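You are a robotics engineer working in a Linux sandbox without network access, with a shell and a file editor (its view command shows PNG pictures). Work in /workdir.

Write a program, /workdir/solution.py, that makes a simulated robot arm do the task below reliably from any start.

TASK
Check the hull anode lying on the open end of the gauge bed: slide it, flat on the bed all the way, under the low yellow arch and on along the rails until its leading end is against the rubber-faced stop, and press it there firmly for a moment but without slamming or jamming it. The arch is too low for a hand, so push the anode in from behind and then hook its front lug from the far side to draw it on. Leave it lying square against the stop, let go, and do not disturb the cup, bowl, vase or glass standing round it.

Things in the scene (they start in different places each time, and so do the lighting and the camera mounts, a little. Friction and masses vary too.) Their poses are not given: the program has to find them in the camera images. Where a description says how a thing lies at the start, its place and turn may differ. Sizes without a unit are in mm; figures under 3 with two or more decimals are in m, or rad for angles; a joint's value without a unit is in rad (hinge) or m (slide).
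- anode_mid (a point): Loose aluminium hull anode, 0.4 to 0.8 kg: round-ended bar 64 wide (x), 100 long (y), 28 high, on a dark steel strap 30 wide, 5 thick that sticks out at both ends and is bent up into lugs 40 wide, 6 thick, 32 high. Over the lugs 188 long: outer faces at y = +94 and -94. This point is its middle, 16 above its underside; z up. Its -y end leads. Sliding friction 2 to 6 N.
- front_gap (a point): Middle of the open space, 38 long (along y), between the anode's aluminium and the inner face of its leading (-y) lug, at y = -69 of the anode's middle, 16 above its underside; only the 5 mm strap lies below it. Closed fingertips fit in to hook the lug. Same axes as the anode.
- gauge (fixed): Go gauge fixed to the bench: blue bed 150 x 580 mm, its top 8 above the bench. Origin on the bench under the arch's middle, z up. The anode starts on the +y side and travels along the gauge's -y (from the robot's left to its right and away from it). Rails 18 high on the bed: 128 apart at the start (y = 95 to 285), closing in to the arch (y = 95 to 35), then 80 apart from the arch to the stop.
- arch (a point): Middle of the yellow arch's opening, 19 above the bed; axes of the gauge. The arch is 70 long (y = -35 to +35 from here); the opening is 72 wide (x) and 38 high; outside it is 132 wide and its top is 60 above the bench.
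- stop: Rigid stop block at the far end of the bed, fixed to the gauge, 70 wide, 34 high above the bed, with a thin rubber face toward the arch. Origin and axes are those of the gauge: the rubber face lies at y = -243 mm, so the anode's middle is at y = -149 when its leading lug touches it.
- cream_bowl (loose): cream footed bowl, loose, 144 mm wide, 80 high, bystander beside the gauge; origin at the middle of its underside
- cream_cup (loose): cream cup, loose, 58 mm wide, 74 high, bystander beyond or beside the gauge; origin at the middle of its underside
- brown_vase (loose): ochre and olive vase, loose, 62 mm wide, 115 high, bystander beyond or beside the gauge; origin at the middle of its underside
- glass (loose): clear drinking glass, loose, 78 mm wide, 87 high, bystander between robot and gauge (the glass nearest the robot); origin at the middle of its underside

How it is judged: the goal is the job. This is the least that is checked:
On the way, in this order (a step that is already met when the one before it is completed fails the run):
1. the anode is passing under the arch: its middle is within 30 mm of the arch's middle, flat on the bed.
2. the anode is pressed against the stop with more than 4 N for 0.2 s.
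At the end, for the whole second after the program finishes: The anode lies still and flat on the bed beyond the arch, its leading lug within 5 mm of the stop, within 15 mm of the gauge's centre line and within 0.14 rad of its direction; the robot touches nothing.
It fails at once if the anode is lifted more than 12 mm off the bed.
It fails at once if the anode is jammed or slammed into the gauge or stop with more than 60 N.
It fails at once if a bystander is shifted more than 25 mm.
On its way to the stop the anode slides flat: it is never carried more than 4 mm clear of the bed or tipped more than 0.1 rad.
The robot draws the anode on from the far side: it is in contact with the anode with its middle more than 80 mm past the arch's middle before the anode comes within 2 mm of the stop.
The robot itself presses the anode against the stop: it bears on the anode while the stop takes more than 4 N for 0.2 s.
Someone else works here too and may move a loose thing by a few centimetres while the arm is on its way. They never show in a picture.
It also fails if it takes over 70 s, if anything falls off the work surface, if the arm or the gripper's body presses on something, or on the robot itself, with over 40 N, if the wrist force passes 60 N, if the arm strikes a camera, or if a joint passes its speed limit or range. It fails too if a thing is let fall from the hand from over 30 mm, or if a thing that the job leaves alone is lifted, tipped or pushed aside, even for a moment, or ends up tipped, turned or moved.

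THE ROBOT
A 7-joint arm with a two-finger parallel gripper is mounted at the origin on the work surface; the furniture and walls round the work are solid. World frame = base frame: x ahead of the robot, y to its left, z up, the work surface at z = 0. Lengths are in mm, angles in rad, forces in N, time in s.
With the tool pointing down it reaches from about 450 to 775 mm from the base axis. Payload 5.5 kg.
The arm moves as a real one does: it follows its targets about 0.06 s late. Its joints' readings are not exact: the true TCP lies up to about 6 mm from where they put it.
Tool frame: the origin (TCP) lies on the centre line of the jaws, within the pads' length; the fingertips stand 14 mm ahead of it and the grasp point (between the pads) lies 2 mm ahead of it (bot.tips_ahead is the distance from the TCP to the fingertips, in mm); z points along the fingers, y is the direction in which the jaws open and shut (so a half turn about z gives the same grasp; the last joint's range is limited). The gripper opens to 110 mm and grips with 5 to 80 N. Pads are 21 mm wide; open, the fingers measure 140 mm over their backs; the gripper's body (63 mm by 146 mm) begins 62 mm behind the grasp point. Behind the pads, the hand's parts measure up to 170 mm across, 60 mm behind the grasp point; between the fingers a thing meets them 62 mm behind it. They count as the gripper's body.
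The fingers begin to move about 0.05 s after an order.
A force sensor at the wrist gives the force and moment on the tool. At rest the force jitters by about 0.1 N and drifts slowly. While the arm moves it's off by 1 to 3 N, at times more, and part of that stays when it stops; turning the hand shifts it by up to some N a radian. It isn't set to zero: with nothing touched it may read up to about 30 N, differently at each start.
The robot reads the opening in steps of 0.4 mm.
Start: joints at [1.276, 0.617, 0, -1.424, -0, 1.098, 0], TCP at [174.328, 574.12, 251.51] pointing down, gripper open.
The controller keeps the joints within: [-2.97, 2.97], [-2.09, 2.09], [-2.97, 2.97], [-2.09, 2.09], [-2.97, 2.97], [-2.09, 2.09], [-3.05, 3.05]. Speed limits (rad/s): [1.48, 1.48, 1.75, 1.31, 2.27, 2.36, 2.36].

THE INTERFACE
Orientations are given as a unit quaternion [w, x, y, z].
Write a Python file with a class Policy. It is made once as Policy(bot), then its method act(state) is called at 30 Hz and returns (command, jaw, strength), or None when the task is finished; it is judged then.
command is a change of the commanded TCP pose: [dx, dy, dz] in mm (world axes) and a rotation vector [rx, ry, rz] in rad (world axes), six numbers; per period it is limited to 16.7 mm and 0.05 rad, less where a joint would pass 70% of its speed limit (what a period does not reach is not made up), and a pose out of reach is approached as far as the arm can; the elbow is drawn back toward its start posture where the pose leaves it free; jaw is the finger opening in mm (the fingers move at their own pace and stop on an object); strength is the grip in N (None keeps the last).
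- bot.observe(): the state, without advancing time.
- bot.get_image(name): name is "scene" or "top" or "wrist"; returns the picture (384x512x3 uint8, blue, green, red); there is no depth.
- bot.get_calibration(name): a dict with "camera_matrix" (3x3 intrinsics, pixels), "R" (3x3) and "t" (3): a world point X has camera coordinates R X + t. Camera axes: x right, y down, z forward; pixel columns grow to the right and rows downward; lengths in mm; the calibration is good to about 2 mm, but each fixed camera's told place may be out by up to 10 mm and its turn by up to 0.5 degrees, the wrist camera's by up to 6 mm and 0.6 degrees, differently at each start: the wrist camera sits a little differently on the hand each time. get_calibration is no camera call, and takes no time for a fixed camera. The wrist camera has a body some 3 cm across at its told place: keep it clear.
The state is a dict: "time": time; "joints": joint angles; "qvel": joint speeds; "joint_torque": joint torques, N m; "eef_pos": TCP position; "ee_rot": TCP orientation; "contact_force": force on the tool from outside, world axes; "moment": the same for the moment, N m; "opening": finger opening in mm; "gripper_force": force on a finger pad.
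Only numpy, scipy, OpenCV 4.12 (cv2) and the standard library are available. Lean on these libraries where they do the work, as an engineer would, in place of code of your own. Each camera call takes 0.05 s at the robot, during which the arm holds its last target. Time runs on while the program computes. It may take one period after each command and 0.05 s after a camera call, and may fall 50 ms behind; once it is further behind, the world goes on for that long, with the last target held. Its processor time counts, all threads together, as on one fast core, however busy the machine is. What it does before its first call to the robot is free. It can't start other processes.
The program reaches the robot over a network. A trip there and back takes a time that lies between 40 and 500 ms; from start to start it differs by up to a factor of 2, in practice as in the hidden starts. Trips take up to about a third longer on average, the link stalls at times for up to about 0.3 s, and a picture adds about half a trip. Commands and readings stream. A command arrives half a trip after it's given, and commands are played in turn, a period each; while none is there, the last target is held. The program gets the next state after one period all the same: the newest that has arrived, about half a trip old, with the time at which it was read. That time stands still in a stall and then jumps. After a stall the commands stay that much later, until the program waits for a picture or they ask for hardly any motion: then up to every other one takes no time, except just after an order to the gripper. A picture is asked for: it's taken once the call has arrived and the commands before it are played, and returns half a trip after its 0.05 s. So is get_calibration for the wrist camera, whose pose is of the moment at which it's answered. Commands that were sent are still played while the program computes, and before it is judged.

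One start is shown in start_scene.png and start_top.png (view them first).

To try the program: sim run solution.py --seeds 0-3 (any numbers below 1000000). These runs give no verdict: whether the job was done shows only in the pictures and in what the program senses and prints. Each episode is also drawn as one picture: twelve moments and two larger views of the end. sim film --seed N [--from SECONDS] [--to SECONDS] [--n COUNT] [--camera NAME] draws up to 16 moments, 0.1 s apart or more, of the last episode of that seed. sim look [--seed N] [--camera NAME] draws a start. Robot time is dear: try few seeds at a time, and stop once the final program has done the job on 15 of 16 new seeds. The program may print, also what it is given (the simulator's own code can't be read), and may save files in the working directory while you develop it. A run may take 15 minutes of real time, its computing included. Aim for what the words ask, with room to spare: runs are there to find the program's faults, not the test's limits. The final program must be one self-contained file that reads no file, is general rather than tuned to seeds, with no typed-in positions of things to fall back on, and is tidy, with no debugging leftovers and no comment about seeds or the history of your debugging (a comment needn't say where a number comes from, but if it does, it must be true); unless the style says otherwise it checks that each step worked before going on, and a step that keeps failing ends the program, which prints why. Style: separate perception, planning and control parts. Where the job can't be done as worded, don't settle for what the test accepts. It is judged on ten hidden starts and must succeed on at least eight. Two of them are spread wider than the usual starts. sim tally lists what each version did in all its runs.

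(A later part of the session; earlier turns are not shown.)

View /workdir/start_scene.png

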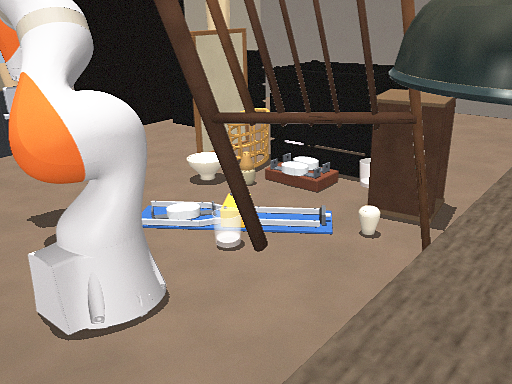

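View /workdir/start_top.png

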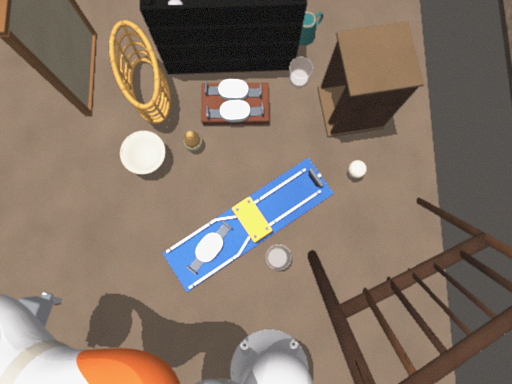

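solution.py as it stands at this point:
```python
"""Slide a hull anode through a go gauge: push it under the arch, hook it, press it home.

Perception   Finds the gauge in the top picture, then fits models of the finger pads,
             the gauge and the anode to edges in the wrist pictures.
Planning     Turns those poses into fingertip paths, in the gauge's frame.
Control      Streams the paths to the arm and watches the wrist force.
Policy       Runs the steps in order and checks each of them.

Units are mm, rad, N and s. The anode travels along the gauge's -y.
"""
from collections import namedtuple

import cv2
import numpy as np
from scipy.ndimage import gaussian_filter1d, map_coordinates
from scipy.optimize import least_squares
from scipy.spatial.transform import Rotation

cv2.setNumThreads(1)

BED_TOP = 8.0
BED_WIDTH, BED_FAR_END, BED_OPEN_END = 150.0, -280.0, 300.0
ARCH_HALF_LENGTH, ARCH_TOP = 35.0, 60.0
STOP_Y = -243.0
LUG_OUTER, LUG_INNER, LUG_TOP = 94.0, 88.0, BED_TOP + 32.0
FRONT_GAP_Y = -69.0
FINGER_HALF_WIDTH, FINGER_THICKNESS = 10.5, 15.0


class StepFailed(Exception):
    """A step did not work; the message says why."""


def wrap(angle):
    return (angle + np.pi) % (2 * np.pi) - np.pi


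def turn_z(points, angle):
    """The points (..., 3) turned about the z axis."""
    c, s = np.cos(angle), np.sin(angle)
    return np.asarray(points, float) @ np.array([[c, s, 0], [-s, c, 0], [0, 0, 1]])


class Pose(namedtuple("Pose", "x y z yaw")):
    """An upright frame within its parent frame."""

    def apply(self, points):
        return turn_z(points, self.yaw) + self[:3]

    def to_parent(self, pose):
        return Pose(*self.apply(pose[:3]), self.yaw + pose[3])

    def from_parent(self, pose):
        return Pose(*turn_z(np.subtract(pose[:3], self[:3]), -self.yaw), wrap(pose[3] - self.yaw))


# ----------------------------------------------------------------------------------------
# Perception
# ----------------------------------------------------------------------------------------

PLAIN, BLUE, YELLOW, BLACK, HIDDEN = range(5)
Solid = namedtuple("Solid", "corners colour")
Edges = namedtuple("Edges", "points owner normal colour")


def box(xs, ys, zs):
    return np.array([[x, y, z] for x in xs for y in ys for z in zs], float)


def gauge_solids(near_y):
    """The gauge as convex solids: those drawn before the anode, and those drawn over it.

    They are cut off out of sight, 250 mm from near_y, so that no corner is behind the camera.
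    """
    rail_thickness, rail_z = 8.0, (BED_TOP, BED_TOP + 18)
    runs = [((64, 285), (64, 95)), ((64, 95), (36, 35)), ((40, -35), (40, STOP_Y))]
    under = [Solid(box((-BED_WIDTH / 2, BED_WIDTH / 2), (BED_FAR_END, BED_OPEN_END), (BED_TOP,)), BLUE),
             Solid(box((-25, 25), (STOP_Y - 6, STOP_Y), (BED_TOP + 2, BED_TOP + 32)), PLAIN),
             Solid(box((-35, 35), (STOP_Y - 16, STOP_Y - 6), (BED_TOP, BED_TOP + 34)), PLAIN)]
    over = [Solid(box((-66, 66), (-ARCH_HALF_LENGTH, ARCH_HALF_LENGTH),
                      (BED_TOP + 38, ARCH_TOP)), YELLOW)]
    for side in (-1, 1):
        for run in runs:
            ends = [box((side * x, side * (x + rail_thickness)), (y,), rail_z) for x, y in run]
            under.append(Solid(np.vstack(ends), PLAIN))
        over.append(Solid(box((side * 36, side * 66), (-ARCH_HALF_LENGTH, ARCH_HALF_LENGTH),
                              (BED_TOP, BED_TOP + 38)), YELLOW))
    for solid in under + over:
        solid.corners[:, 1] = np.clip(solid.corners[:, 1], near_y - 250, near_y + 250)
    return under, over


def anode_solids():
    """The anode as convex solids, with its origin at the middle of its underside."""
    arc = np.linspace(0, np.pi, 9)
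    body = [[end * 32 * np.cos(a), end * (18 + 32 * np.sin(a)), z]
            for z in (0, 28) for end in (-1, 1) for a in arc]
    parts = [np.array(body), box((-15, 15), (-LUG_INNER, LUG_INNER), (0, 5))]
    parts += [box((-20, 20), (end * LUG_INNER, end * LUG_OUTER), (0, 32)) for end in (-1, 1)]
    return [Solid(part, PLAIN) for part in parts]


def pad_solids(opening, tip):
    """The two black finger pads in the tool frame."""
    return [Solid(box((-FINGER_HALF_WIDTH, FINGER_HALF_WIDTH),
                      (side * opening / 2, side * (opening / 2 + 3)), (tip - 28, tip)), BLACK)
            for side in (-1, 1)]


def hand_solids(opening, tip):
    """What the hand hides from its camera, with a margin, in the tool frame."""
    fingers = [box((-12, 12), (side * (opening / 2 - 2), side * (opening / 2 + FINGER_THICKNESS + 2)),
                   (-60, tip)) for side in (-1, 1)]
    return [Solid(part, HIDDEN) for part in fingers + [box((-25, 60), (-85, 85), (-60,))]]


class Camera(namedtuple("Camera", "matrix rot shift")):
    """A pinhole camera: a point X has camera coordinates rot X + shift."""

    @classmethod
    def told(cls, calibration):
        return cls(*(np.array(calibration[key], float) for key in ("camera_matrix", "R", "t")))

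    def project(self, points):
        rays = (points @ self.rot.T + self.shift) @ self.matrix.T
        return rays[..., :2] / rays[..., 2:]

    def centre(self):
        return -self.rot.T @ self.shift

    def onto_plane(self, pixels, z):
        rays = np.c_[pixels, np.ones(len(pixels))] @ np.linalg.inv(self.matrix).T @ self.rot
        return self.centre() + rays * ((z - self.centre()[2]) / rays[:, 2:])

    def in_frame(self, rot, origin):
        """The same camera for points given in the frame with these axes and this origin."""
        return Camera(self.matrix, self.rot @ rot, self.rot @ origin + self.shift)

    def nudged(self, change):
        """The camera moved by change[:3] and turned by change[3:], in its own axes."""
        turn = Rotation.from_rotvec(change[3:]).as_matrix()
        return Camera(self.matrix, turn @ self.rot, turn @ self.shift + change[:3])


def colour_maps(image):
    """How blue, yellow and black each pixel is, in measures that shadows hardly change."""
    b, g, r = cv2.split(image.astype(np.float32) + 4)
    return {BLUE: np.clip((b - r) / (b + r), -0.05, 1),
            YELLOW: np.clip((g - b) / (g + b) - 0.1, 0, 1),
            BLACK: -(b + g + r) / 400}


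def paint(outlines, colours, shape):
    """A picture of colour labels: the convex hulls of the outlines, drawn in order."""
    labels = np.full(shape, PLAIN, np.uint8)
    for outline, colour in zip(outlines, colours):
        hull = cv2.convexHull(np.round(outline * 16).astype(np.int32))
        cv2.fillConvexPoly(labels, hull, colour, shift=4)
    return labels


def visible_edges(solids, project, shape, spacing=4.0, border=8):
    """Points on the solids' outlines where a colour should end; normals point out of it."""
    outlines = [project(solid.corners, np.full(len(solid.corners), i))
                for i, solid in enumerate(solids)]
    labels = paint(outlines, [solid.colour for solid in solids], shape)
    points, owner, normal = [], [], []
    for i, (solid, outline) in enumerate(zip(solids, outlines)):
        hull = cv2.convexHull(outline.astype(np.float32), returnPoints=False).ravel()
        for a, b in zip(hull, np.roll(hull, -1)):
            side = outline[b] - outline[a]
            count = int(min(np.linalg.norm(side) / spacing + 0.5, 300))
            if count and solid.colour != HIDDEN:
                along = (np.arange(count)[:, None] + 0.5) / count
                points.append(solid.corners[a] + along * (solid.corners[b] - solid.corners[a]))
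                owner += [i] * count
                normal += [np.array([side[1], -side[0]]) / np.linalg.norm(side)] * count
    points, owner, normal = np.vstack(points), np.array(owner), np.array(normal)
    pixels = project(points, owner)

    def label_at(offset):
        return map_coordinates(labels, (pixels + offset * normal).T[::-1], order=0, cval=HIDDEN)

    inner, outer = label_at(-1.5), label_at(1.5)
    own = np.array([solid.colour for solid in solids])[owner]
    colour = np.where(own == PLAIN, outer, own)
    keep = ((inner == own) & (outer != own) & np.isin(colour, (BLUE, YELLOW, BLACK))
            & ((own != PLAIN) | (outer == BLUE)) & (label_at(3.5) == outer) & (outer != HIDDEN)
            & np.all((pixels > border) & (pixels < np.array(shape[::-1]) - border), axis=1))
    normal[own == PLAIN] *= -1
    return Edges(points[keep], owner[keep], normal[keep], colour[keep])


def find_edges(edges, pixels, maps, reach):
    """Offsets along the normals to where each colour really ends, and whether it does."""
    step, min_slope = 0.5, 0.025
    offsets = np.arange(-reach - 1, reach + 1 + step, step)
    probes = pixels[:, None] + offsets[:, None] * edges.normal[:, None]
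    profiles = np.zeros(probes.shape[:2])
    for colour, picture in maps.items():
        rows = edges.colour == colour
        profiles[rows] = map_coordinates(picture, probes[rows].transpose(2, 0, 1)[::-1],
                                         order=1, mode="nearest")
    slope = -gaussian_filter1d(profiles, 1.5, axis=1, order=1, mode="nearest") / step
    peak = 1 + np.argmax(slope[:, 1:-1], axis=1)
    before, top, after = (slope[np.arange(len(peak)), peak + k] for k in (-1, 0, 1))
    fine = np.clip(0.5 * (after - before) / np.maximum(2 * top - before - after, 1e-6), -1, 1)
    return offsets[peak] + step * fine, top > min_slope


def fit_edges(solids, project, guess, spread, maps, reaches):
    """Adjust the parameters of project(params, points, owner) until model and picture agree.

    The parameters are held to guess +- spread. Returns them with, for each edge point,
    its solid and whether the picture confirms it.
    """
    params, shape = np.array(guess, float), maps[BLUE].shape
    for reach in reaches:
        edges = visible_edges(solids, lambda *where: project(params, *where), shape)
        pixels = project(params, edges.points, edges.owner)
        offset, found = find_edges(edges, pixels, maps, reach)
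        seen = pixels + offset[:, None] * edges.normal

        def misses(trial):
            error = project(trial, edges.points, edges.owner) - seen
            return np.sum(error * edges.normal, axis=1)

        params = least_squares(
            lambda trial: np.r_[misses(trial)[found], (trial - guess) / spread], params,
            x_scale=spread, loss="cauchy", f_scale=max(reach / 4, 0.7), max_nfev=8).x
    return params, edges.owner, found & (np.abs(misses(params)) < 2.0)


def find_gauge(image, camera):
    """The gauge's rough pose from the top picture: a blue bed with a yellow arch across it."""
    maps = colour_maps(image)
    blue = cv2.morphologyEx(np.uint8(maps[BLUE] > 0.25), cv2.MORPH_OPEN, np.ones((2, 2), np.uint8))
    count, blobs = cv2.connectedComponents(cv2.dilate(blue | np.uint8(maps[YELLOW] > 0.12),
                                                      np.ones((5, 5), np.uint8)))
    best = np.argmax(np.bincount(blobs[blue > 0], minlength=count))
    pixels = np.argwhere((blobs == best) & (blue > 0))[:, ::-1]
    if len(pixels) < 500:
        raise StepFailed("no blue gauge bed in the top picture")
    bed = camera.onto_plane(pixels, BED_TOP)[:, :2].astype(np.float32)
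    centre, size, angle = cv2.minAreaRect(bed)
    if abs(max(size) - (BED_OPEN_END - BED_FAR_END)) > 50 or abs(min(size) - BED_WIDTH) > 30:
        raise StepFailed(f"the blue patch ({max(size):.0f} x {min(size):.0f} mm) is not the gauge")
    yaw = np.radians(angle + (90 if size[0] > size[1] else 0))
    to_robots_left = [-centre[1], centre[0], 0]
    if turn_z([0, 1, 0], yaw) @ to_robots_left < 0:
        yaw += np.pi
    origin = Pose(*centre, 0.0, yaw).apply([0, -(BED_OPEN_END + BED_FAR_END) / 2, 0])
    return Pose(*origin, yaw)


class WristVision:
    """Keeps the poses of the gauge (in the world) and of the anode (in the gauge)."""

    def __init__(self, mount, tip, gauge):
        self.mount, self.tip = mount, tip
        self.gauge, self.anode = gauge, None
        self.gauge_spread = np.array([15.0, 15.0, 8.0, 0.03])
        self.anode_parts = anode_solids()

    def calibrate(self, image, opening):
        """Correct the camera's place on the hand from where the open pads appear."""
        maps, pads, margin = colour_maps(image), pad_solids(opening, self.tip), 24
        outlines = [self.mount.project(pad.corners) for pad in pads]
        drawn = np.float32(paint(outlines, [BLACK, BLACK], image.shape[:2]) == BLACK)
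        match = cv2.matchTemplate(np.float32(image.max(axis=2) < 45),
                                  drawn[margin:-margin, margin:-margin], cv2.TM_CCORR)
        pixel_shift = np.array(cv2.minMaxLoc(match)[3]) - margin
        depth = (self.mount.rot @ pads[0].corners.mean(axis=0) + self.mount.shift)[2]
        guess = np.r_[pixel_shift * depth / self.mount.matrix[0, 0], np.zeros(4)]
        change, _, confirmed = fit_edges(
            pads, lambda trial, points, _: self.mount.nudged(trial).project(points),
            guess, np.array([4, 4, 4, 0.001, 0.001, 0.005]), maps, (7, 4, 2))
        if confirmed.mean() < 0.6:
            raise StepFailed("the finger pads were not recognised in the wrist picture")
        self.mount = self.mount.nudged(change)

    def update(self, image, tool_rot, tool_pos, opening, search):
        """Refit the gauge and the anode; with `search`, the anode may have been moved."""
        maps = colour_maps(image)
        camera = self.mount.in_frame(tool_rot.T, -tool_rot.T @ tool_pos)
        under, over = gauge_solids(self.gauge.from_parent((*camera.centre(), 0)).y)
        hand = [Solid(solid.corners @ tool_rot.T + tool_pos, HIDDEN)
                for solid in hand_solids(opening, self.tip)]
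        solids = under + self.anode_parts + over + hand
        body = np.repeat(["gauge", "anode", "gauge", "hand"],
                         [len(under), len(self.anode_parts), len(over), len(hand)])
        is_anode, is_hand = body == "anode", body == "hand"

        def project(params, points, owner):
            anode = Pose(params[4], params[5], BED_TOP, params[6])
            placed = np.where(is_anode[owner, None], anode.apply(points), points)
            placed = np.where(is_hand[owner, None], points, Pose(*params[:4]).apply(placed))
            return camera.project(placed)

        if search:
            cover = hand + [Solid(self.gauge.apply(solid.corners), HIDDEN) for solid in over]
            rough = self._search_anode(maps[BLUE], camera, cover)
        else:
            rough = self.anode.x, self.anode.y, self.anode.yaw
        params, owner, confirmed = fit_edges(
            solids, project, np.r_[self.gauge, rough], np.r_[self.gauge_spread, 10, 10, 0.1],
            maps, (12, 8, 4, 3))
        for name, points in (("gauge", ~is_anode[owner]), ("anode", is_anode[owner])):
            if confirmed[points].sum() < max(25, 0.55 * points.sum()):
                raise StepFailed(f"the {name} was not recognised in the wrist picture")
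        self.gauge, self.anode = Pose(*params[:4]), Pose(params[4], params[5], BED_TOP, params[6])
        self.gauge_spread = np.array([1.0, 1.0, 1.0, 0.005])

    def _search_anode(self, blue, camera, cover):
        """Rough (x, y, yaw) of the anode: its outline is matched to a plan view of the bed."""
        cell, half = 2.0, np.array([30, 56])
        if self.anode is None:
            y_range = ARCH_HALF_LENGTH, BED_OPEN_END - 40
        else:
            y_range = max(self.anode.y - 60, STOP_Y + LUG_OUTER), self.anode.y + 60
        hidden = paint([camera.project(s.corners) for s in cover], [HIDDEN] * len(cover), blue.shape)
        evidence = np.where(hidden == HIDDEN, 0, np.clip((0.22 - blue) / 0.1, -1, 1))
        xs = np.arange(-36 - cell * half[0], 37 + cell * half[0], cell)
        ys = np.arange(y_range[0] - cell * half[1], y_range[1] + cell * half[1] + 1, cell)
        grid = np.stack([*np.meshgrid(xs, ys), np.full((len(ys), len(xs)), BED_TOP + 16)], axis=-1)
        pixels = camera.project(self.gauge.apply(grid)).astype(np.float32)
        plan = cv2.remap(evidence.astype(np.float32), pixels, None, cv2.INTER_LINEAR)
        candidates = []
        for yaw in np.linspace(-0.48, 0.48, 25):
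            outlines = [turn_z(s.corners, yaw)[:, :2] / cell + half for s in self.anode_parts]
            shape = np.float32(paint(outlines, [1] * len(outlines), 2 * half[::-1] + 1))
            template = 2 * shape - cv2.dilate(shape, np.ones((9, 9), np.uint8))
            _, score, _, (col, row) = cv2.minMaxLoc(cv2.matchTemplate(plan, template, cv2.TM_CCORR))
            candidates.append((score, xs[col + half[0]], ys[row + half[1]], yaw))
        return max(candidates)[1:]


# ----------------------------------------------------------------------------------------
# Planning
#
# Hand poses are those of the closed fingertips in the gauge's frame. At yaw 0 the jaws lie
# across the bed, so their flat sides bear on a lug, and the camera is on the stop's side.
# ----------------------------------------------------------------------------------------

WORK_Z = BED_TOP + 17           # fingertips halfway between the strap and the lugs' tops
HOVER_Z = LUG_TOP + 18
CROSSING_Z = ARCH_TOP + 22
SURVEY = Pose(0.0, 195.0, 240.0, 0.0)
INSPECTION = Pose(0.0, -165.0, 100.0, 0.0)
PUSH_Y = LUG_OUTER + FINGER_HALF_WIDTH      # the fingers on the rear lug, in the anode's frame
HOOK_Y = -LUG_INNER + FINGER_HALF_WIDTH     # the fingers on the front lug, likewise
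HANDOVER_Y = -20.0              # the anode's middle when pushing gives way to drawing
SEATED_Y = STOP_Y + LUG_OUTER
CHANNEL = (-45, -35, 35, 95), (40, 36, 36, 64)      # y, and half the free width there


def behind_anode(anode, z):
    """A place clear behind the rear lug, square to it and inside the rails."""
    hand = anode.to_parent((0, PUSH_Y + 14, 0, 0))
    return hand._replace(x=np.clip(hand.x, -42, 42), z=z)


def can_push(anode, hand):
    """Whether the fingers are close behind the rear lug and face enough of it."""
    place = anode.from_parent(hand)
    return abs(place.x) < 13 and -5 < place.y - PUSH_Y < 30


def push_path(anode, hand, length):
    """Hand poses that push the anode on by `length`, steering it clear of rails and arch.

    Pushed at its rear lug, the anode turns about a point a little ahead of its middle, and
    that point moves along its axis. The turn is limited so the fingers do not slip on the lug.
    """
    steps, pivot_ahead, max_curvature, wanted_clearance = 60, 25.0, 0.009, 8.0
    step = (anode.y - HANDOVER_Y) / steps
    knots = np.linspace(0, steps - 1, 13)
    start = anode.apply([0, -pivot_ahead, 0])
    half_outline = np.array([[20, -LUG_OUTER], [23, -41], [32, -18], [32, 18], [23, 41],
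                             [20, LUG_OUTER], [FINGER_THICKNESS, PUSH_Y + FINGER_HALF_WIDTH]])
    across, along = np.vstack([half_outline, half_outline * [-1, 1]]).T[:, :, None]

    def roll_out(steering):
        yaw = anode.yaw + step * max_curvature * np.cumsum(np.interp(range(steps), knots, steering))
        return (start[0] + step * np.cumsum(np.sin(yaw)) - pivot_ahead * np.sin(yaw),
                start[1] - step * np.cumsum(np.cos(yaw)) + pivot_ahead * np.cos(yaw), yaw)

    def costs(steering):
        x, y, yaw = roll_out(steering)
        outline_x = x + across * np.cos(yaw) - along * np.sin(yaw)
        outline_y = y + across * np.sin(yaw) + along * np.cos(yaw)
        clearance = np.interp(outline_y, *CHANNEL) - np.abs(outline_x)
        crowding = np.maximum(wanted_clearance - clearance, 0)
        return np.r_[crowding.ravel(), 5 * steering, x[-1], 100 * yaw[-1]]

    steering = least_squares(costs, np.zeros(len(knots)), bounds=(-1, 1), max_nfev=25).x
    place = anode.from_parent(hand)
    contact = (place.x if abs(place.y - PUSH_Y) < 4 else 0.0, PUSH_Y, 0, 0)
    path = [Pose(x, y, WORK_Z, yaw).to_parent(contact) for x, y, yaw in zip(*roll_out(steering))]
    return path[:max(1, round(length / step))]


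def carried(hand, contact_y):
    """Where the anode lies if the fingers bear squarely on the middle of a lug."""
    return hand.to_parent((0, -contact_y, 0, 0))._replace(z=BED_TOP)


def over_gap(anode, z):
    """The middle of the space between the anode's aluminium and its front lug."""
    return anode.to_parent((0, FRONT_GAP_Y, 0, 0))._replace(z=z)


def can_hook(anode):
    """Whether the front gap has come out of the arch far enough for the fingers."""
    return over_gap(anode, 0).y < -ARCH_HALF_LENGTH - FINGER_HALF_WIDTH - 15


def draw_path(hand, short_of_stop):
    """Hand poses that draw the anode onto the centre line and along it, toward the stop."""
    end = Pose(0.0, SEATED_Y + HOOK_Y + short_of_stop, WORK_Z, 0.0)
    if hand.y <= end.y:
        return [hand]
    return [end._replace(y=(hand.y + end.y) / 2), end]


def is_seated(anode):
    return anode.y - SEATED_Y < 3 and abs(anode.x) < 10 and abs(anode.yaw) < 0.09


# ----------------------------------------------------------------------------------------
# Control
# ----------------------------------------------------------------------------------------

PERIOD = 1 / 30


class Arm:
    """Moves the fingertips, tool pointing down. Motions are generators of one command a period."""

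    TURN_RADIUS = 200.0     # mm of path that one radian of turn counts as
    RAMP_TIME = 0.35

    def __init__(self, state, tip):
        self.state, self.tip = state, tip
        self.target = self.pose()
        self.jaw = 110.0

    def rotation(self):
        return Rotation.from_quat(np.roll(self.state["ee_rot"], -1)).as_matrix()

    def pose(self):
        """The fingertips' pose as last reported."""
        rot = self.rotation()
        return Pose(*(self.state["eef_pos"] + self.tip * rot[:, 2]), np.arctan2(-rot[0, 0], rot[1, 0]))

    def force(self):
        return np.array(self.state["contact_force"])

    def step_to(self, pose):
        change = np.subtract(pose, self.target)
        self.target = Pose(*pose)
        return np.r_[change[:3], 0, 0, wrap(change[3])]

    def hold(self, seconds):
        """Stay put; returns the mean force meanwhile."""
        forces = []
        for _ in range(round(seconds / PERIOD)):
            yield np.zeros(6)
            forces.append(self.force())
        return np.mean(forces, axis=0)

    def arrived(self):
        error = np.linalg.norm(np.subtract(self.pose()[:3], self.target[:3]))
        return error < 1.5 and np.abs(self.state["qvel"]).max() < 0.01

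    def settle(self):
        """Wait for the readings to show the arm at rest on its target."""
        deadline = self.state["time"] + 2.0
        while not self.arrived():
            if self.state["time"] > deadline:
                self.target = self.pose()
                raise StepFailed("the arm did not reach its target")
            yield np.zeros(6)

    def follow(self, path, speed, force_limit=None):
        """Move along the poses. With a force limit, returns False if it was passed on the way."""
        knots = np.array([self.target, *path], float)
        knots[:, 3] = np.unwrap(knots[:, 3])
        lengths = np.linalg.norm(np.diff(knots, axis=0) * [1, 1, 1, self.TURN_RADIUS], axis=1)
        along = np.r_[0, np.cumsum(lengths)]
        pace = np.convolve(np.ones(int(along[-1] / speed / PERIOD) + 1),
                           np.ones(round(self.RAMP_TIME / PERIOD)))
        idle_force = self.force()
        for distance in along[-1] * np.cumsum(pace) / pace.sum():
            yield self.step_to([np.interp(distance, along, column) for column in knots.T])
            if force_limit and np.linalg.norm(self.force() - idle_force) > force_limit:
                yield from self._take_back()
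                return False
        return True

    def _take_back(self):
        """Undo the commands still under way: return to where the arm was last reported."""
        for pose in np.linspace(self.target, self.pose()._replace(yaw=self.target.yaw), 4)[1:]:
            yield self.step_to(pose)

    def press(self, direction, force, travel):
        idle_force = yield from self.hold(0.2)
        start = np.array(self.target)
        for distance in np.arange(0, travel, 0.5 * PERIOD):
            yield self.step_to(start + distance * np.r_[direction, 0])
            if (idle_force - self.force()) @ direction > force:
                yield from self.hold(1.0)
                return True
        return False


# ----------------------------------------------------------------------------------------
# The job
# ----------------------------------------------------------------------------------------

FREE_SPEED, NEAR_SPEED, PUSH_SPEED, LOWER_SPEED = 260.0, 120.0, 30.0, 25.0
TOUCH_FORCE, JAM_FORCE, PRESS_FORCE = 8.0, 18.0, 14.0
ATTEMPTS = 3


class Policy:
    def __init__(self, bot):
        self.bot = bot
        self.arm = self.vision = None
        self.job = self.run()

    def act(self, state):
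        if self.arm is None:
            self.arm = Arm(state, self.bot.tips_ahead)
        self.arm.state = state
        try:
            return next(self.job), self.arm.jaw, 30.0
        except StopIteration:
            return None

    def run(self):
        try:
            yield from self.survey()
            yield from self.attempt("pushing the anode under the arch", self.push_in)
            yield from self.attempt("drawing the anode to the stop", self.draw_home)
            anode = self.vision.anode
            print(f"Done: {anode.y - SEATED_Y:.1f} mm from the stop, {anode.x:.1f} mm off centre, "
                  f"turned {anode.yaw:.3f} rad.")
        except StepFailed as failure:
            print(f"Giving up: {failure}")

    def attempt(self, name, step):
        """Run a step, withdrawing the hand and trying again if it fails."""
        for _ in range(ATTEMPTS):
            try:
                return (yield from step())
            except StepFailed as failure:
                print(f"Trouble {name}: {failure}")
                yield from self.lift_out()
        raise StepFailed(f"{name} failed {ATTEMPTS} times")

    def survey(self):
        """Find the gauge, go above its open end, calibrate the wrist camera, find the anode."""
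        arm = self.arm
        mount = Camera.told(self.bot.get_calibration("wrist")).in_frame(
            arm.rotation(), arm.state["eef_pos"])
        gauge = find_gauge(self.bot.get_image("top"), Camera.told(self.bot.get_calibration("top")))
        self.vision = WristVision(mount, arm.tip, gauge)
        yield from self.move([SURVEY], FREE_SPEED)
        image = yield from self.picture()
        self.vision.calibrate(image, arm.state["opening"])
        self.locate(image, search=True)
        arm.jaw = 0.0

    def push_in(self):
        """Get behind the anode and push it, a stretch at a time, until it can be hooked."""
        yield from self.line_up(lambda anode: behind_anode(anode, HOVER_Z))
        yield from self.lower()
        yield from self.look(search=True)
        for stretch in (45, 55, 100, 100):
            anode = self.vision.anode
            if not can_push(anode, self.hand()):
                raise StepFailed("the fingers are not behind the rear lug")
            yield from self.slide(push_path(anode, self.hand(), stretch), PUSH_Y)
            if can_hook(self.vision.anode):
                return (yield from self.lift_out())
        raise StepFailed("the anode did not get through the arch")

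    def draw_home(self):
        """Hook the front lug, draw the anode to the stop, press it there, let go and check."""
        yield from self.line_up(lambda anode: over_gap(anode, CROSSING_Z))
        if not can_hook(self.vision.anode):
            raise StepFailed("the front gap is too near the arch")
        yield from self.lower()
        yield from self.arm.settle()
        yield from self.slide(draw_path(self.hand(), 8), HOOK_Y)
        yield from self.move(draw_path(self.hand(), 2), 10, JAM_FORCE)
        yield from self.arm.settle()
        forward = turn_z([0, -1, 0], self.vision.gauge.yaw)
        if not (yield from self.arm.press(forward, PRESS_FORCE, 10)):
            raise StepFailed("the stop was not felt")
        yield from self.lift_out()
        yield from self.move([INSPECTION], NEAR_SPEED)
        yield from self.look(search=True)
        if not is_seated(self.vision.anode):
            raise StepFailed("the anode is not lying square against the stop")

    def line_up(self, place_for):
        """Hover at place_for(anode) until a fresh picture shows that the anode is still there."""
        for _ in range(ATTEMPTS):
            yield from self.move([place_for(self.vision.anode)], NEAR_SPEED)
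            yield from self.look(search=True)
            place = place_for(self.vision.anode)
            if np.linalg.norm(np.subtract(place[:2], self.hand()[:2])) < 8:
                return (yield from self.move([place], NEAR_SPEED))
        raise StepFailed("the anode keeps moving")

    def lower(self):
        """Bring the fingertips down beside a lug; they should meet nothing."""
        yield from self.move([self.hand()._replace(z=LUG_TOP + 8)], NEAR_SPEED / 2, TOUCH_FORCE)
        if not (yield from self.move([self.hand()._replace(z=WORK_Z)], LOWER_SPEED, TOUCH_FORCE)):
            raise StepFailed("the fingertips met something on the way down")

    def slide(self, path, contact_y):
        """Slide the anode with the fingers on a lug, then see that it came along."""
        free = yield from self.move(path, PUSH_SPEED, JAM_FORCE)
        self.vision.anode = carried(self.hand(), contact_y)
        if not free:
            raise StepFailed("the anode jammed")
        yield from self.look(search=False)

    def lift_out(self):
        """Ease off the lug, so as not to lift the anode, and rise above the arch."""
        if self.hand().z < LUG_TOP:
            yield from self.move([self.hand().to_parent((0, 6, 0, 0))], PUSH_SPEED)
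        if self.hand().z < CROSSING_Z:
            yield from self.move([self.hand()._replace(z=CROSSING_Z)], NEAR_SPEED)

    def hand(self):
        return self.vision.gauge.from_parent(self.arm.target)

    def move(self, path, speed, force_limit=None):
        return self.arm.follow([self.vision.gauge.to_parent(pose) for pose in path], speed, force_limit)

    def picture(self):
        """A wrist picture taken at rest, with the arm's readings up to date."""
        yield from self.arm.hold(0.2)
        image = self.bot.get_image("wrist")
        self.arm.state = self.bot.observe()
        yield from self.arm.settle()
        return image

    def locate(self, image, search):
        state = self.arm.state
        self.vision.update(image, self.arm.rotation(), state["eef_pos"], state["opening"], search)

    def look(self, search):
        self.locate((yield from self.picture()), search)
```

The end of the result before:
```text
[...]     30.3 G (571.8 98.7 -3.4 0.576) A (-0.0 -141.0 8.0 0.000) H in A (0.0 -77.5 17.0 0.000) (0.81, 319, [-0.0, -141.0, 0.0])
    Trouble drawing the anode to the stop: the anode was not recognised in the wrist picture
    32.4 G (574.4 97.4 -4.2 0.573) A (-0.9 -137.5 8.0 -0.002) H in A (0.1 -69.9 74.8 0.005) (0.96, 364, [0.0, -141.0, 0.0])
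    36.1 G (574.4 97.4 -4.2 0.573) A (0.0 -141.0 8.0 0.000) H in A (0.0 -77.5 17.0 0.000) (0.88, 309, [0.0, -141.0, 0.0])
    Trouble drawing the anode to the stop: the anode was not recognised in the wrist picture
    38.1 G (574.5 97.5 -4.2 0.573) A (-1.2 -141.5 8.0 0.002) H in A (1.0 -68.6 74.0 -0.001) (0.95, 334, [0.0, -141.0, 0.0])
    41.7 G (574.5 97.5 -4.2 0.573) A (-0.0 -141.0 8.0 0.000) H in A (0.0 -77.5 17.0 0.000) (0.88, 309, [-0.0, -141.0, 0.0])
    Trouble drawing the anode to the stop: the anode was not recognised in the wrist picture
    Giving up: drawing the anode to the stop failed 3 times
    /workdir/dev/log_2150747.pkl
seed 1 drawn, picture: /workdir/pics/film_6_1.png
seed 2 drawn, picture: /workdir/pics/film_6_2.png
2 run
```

```bash
cd /workdir; cat > dev/replay.py <<'E'
import sys,pickle; sys.path.insert(0,'.')
import solution as S
from solution import *
np.set_printoptions(precision=3,suppress=True,linewidth=200)
def rot(q): return Rotation.from_quat([q[1],q[2],q[3],q[0]]).as_matrix()
orig=S.fit_edges; last={}
def fe(solids,project,guess,spread,maps,reaches):
    r=orig(solids,project,guess,spread,maps,reaches)
    e=visible_edges(solids,lambda *w:project(r[0],*w),maps[BLUE].shape); px=project(r[0],e.points,e.owner)
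    o,f=find_edges(e,px,maps,3); last.update(px=px,e=e,o=o,f=f)
    print('  guess',np.array(guess),'fit',r[0],'conf',r[2].mean().round(2),len(r[2]))
    print('     ',{int(k):(int((e.owner==k).sum()),round(float(np.median(o[e.owner==k])),1)) for k in np.unique(e.owner)})
    return r
S.fit_edges=fe
def draw(im):
    im=cv2.resize(im[:320,100:460],None,fx=2,fy=2,interpolation=cv2.INTER_CUBIC)
    for p,o,f in zip(last['px'],last['o'],last['f']):
        cv2.circle(im,tuple(np.round((p-[100,0])*2+.5).astype(int).tolist()),1,(0,255,0) if f and abs(o)<2 else (0,0,255),-1)
    return im
if __name__=='__main__':
  I=[]
  for a in sys.argv[1:]:
    f,idx=a.split(':'); R,P,m=pickle.load(open(f'dev/log_{f}.pkl','rb'))
    for i in map(int,idx.split(',')):
        im,st,g,an,search=P[i]; V=WristVision(Camera(*m),14,Pose(*g)); V.anode=an and Pose(*an)
        if i: V.gauge_spread=np.array([1,1,1,.005])
        try: V.update(im,rot(st['ee_rot']),st['eef_pos'],st['opening'],search)
        except StepFailed as e: print(e)
        I.append(draw(im))
  while len(I)%3: I.append(I[0]*0)
  cv2.imwrite('m0.png',np.vstack([np.hstack(I[k:k+3]) for k in range(0,len(I),3)]))
E
python3 dev/replay.py 2150732:4,6,7,8 2150747:4,7
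```

View /workdir/m0.png

```text
  guess [471.796 265.017   0.324   0.834   4.957  58.469  -0.078] fit [467.9   268.653  -0.588   0.835   3.126  52.33   -0.076] conf 0.81 366
      {0: (50, -2.6), 3: (39, 0.5), 4: (47, 0.1), 6: (35, 1.3), 7: (56, 0.2), 9: (71, 0.1), 10: (46, 0.5), 12: (21, 1.6), 15: (1, -3.5)}
  guess [469.81  267.471  -3.807   0.833   2.    -18.565   0.   ] fit [467.382 271.518  -3.513   0.833  -0.015 -20.026  -0.005] conf 0.98 480
      {0: (137, -0.3), 5: (128, 0.3), 8: (138, 0.2), 9: (9, 0.0), 10: (14, 0.1), 11: (29, 0.1), 14: (9, -0.6), 15: (17, -0.8)}
  guess [ 467.382  271.518   -3.513    0.833   -0.    -141.       0.   ] fit [ 469.913  270.503   -3.962    0.833    3.048 -137.878   -0.044] conf 0.8 320
      {0: (143, -0.2), 1: (15, 2.6), 2: (59, -2.0), 5: (40, 0.1), 8: (44, -0.5), 11: (18, 0.2)}
the anode was not recognised in the wrist picture
  guess [ 467.382  271.518   -3.513    0.833    0.    -141.       0.   ] fit [ 470.072  270.968   -3.955    0.831   -0.384 -137.451   -0.008] conf 0.98 368
      {0: (136, -0.4), 1: (24, 1.2), 2: (44, -1.4), 5: (45, -0.2), 8: (63, -0.2), 9: (12, -0.2), 10: (14, -0.0), 11: (29, 0.2)}
  guess [570.726  96.311   0.407   0.576   2.943  56.622  -0.037] fit [570.88   96.764   0.092   0.577   1.213  55.256  -0.034] conf 0.78 371
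      {0: (51, -3.2), 3: (40, 0.4), 4: (44, 0.2), 6: (37, 0.4), 7: (59, 0.1), 9: (73, 0.1), 10: (46, 0.5), 12: (25, 1.9)}
  guess [ 571.76    98.736   -3.369    0.576   -0.    -141.       0.   ] fit [ 574.566   97.2     -4.178    0.573    3.691 -137.681   -0.051] conf 0.81 319
      {0: (142, -0.2), 1: (16, 2.5), 2: (58, -1.9), 5: (38, 0.4), 8: (44, -0.8), 9: (2, 0.3), 11: (20, 0.2)}
the anode was not recognised in the wrist picture
```

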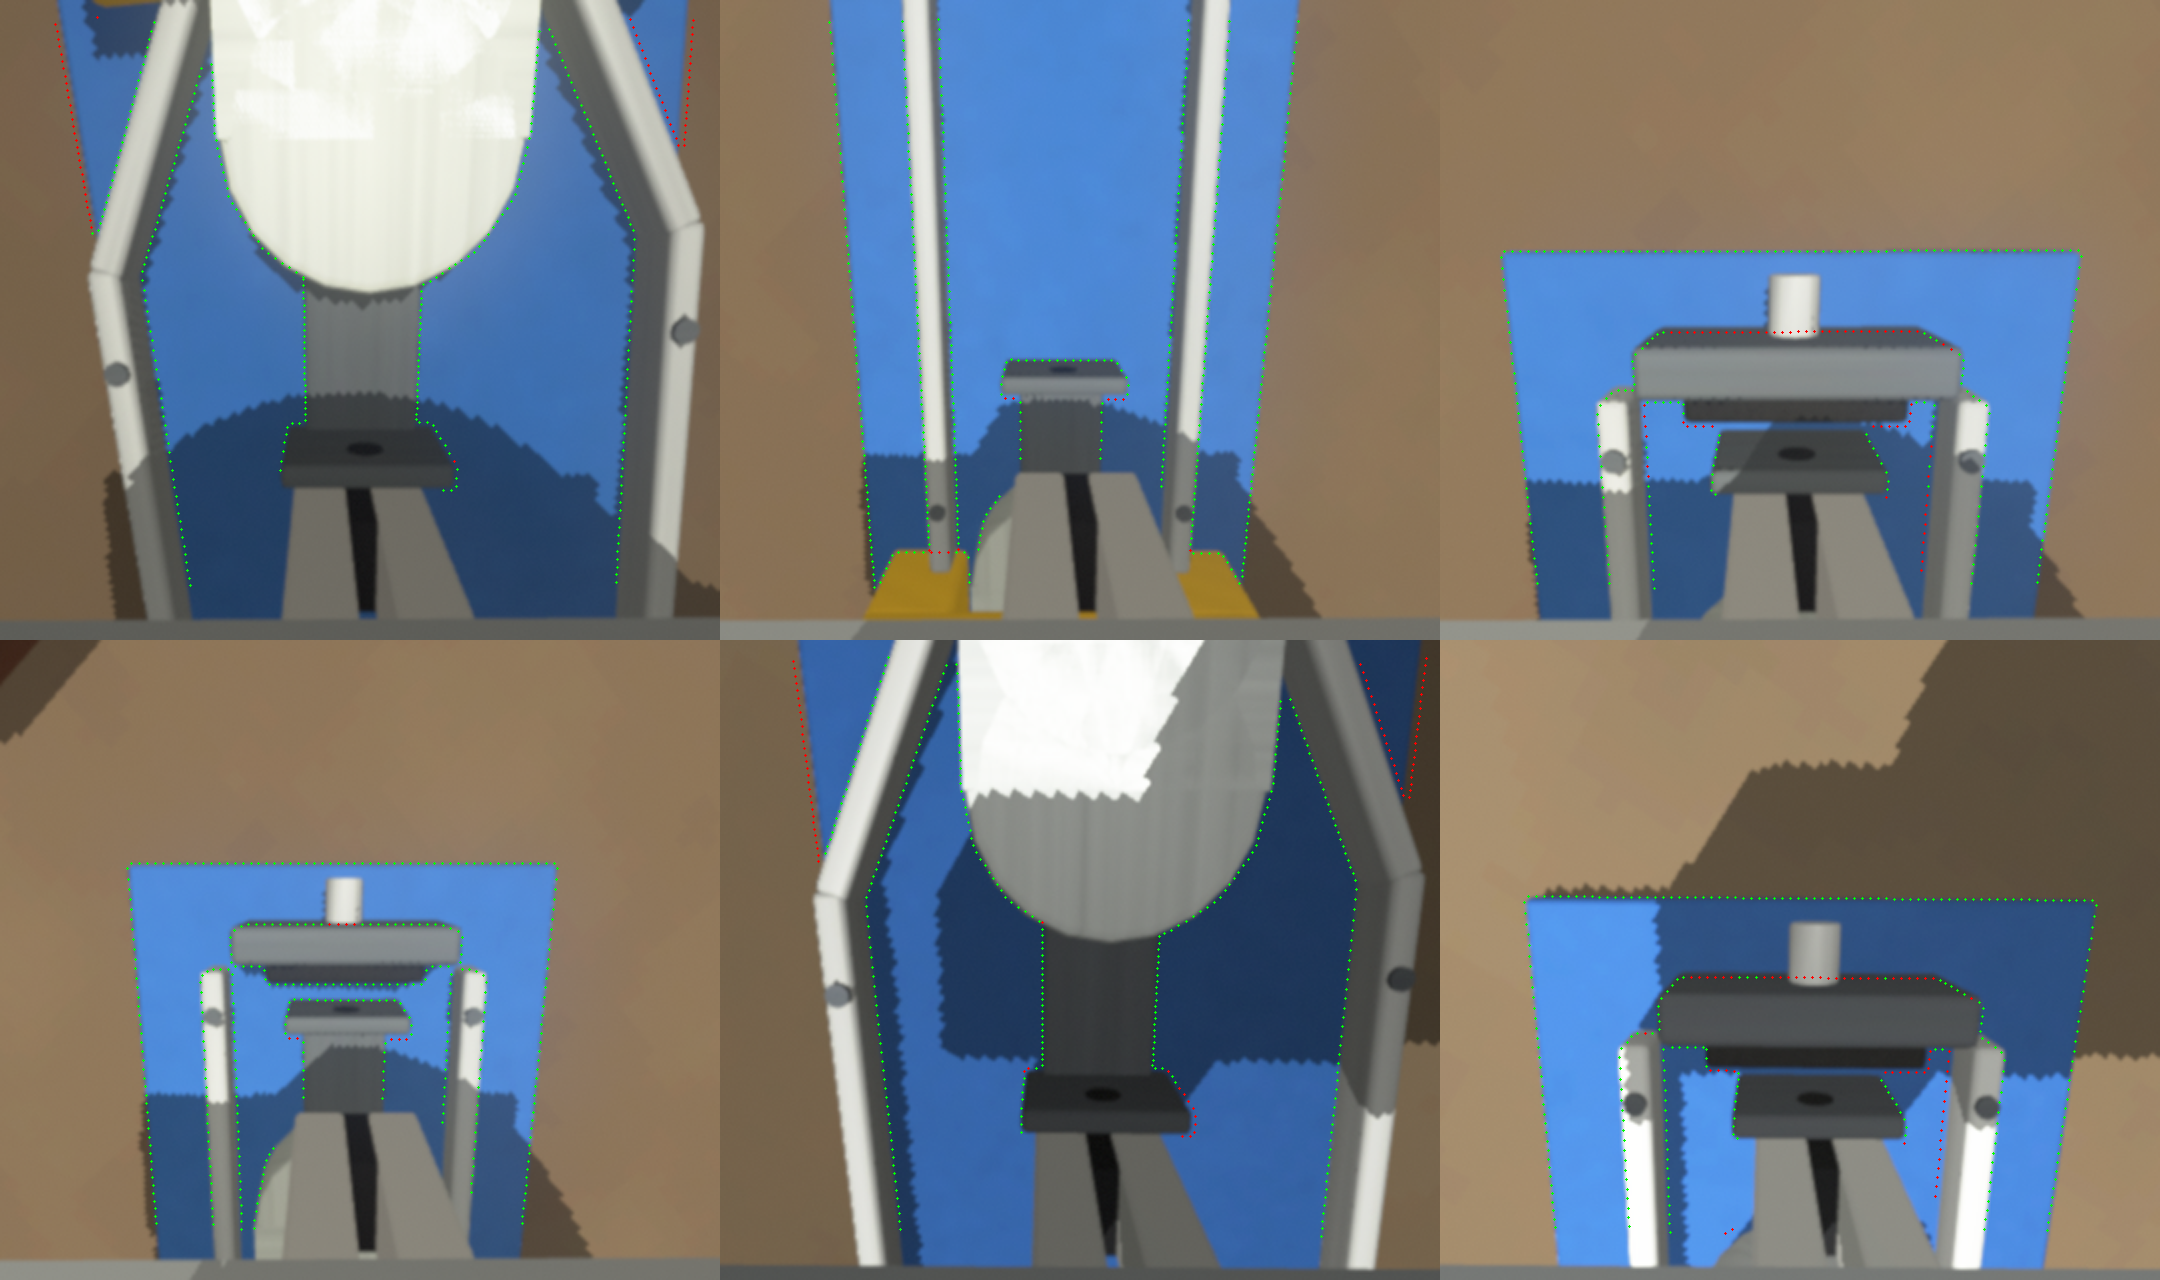

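```bash
cd /workdir; python3 - <<'E'
s=open('solution.py').read()
def rep(a,b):
    global s
    assert s.count(a)==1,a
    s=s.replace(a,b)
rep("150.0, -280.0, 300.0","150.0, -279.0, 301.0")
rep("runs = [((64, 285), (64, 95)), ((64, 95), (36, 35))","runs = [((65, 285), (65, 95)), ((65, 95), (36, 35))")
rep("draw_path(self.hand(), 8)","draw_path(self.hand(), 18)")
rep("draw_path(self.hand(), 2), 10","draw_path(self.hand(), 2.5), 20")
open('solution.py','w').write(s)
E
python3 dev/replay.py 2150732:0,1,2,3,4,5,6,7,8 2150747:0,3,4,7 | cut -c1-250;  cat solution.py dev/tail.py > dev/try.py; sim run dev/try.py --seeds 3-4
```

```text
  guess [463.011 278.226   0.      0.833  -8.    145.      0.32 ] fit [470.539 266.057  -4.161   0.833  -2.868 157.364   0.323] conf 0.98 348
      {0: (60, -0.2), 3: (40, -0.2), 4: (26, -1.4), 6: (40, -0.0), 7: (26, -1.0), 9: (51, -0.7), 10: (30, 0.0), 11: (18, 0.2), 12: (16, -0.0), 13: (16, -1.1), 14: (12, -1.4), 15: (13, -0.7)}
  guess [470.327 266.191  -2.127   0.833  -4.    159.133   0.32 ] fit [471.416 265.167  -2.635   0.834  -2.811 157.686   0.326] conf 0.99 294
      {0: (41, -0.1), 3: (62, -0.0), 6: (58, 0.0), 9: (58, -0.5), 10: (40, 0.1), 12: (35, 0.4)}
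  guess [471.343 264.7     0.008   0.832  -4.    161.319   0.32 ] fit [471.346 264.927  -2.212   0.833  -2.641 157.628   0.327] conf 0.97 334
      {0: (48, -0.0), 3: (66, 0.0), 6: (66, 0.1), 9: (62, -0.2), 10: (51, 0.1), 12: (41, 0.2)}
  guess [471.315 264.458   0.03    0.832  12.727 114.779  -0.071] fit [471.584 264.751  -1.882   0.834  10.702 114.171  -0.069] conf 1.0 285
      {3: (71, -0.0), 6: (69, -0.0), 9: (78, -0.2), 10: (46, 0.2), 12: (21, 1.4)}
  guess [471.796 265.017   0.324   0.834   4.957  58.469  -0.078] fit [467.92  268.343  -2.229   0.834   3.255  52.894  -0.073] conf 0.99 363
      {0: (48, -1.1), 3: (40, 0.3), 4: (46, 0.6), 6: (35, 0.4), 7: (55, -0.0), 9: (72, -0.3), 10: (45, 0.2), 12: (21, 1.2), 15: (2, -3.5)}
  guess [467.9   268.653  -0.588   0.835   2.052 -19.894  -0.001] fit [469.821 267.462  -3.791   0.833  -0.367 -16.554   0.004] conf 0.85 378
      {0: (52, 0.2), 3: (9, 2.1), 4: (43, -1.8), 6: (9, 1.0), 7: (45, -2.5), 10: (32, -0.2), 12: (18, 0.0), 13: (171, -0.1)}
  guess [469.81  267.471  -3.807   0.833   2.    -18.565   0.   ] fit [467.387 271.519  -3.509   0.833  -0.018 -20.024  -0.005] conf 0.98 479
      {0: (136, -0.3), 5: (128, 0.3), 8: (138, 0.2), 9: (9, 0.0), 10: (14, 0.1), 11: (29, 0.1), 14: (9, -0.5), 15: (17, -0.8)}
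  guess [ 467.382  271.518   -3.513    0.833   -0.    -141.       0.   ] fit [ 470.594  269.83    -3.924    0.833    3.079 -136.935   -0.044] conf 0.94 326
      {0: (143, -0.1), 1: (21, 0.8), 2: (59, -0.4), 5: (42, 0.1), 8: (43, -0.1), 11: (22, 0.1)}
the anode was not recognised in the wrist picture
  guess [ 467.382  271.518   -3.513    0.833    0.    -141.       0.   ] fit [ 470.552  270.357   -3.763    0.832   -0.316 -136.73    -0.009] conf 0.97 369
      {0: (136, -0.2), 1: (24, -0.0), 2: (45, -0.6), 5: (46, -0.2), 8: (63, 0.1), 9: (12, -0.2), 10: (14, -0.0), 11: (29, 0.2)}
  guess [582.117  94.184   0.      0.575  -8.    167.      0.2  ] fit [572.224  91.996  -4.162   0.576   1.914 161.838   0.215] conf 0.98 345
      {0: (57, -0.1), 3: (39, -0.2), 4: (25, -1.2), 6: (39, -0.4), 7: (27, -1.2), 9: (50, -1.1), 10: (29, -0.1), 11: (15, 0.0), 12: (16, -0.2), 13: (21, -1.3), 14: (12, -1.3), 15: (11, -1.1)}
  guess [573.233  90.972   0.201   0.574  12.44  117.152  -0.142] fit [573.249  91.46   -1.856   0.576  10.903 116.249  -0.136] conf 0.94 292
      {3: (74, -0.1), 6: (70, 0.0), 7: (1, -3.3), 9: (78, -0.2), 10: (45, 0.2), 12: (23, 1.9)}
  guess [570.726  96.311   0.407   0.576   2.943  56.622  -0.037] fit [571.489  96.312  -2.26    0.581   1.284  56.516  -0.033] conf 0.94 361
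      {0: (48, -1.3), 3: (40, 0.3), 4: (43, 0.6), 6: (38, 0.3), 7: (57, -0.2), 9: (74, -0.3), 10: (44, 0.1), 12: (19, 2.0)}
  guess [ 571.76    98.736   -3.369    0.576   -0.    -141.       0.   ] fit [ 575.04    96.363   -4.221    0.574   -0.544 -136.132   -0.004] conf 0.92 357
      {0: (143, -0.1), 1: (19, 0.5), 2: (58, -0.3), 5: (39, 0.2), 8: (46, 0.5), 11: (35, 0.1)}
seed 3: ran (40.47 s, 0.34 s of it while the program computed)
  peaks (forces smoothed over 0.04 s; joint_speed as a share of its limit): {'wrist_N': 19.54, 'joint_speed': 0.29}
  printed:
    3.3 G (560.4 65.0 -4.9 0.722) A (-6.5 156.6 8.0 0.248) H in A (6.5 28.0 236.9 -0.244) (0.91, 356, [0.0, 167.0, 0.24])
    5.8 G (561.0 62.5 -2.5 0.721) A (-6.4 157.5 8.0 0.251) H in A (1.7 119.6 47.6 -0.002) (1.0, 294, [-10.0, 158.59, 0.24])
    8.3 G (561.1 62.4 -1.9 0.722) A (-6.3 157.4 8.0 0.251) H in A (-0.0 118.7 16.4 0.000) (0.98, 337, [-8.0, 161.48, 0.24])
    12.2 G (561.3 62.6 -2.1 0.723) A (3.6 113.7 8.0 -0.034) H in A (1.3 105.1 17.1 -0.002) (1.0, 285, [4.82, 114.21, -0.03])
    14.9 G (559.0 66.6 -2.6 0.726) A (0.1 53.0 8.0 -0.017) H in A (1.4 105.0 17.5 -0.004) (0.99, 358, [1.82, 58.03, -0.02])
    18.2 G (560.8 65.1 -4.0 0.720) A (-0.3 -16.8 8.0 0.006) H in A (1.5 103.6 18.5 -0.002) (0.87, 376, [1.35, -20.0, -0.0])
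    21.7 G (559.6 69.6 -3.6 0.722) A (-0.0 -20.8 8.0 -0.003) H in A (-1.8 -69.2 73.6 0.008) (0.98, 470, [4.0, -18.76, -0.04])
    28.9 G (562.9 66.9 -4.2 0.722) A (-0.8 -125.9 8.0 -0.001) H in A (0.3 -78.4 17.6 0.001) (0.94, 393, [0.0, -131.0, 0.0])
    39.1 G (562.6 67.9 -4.1 0.720) A (0.0 -149.0 8.0 -0.004) H in A (-0.2 -16.9 91.9 0.006) (0.93, 442, [0.0, -149.0, 0.0])
    Done: -0.0 mm from the stop, 0.0 mm off centre, turned -0.004 rad.
    /workdir/dev/log_2151728.pkl
seed 4: ran (41.61 s, 0.36 s of it while the program computed)
  peaks (forces smoothed over 0.04 s; joint_speed as a share of its limit): {'wrist_N': 19.37, 'joint_speed': 0.26}
  printed:
    3.3 G (535.4 62.6 -4.6 0.571) A (1.9 156.0 8.0 0.252) H in A (4.2 43.2 236.6 -0.258) (0.91, 347, [6.0, 153.0, 0.24])
    5.8 G (536.2 60.3 -2.3 0.571) A (2.4 156.9 8.0 0.258) H in A (0.9 119.9 47.7 -0.005) (0.99, 284, [0.0, 157.96, 0.24])
    8.3 G (536.4 60.2 -1.8 0.571) A (2.5 156.9 8.0 0.258) H in A (-0.1 118.7 16.5 -0.000) (0.97, 326, [0.0, 158.89, 0.24])
    12.9 G (536.6 60.4 -1.7 0.572) A (12.4 113.1 8.0 -0.136) H in A (2.3 105.3 16.9 -0.005) (0.97, 267, [14.38, 113.6, -0.14])
    16.0 G (534.4 65.0 -2.1 0.573) A (2.2 52.6 8.0 -0.063) H in A (2.2 105.2 17.4 -0.006) (0.94, 345, [4.44, 58.34, -0.07])
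    19.3 G (536.2 63.7 -4.1 0.570) A (-0.9 -16.6 8.0 0.001) H in A (2.3 103.3 19.0 0.000) (0.89, 373, [2.16, -19.94, -0.0])
    22.8 G (535.2 68.5 -3.5 0.572) A (-0.7 -20.7 8.0 -0.003) H in A (-1.8 -69.5 73.4 0.002) (0.98, 436, [2.0, -18.57, 0.0])
    30.0 G (538.1 65.7 -4.1 0.571) A (-0.7 -126.0 8.0 -0.004) H in A (0.1 -78.6 17.6 0.004) (0.91, 364, [-0.0, -131.0, 0.0])
    40.3 G (537.7 66.3 -4.0 0.571) A (0.2 -148.9 8.0 -0.007) H in A (0.1 -16.8 91.9 0.008) (0.97, 420, [0.0, -149.0, 0.0])
    Done: 0.1 mm from the stop, 0.2 mm off centre, turned -0.007 rad.
    /workdir/dev/log_2151753.pkl
seed 3 drawn, picture: /workdir/pics/film_8_3.png
seed 4 drawn, picture: /workdir/pics/film_8_4.png
2 run
```

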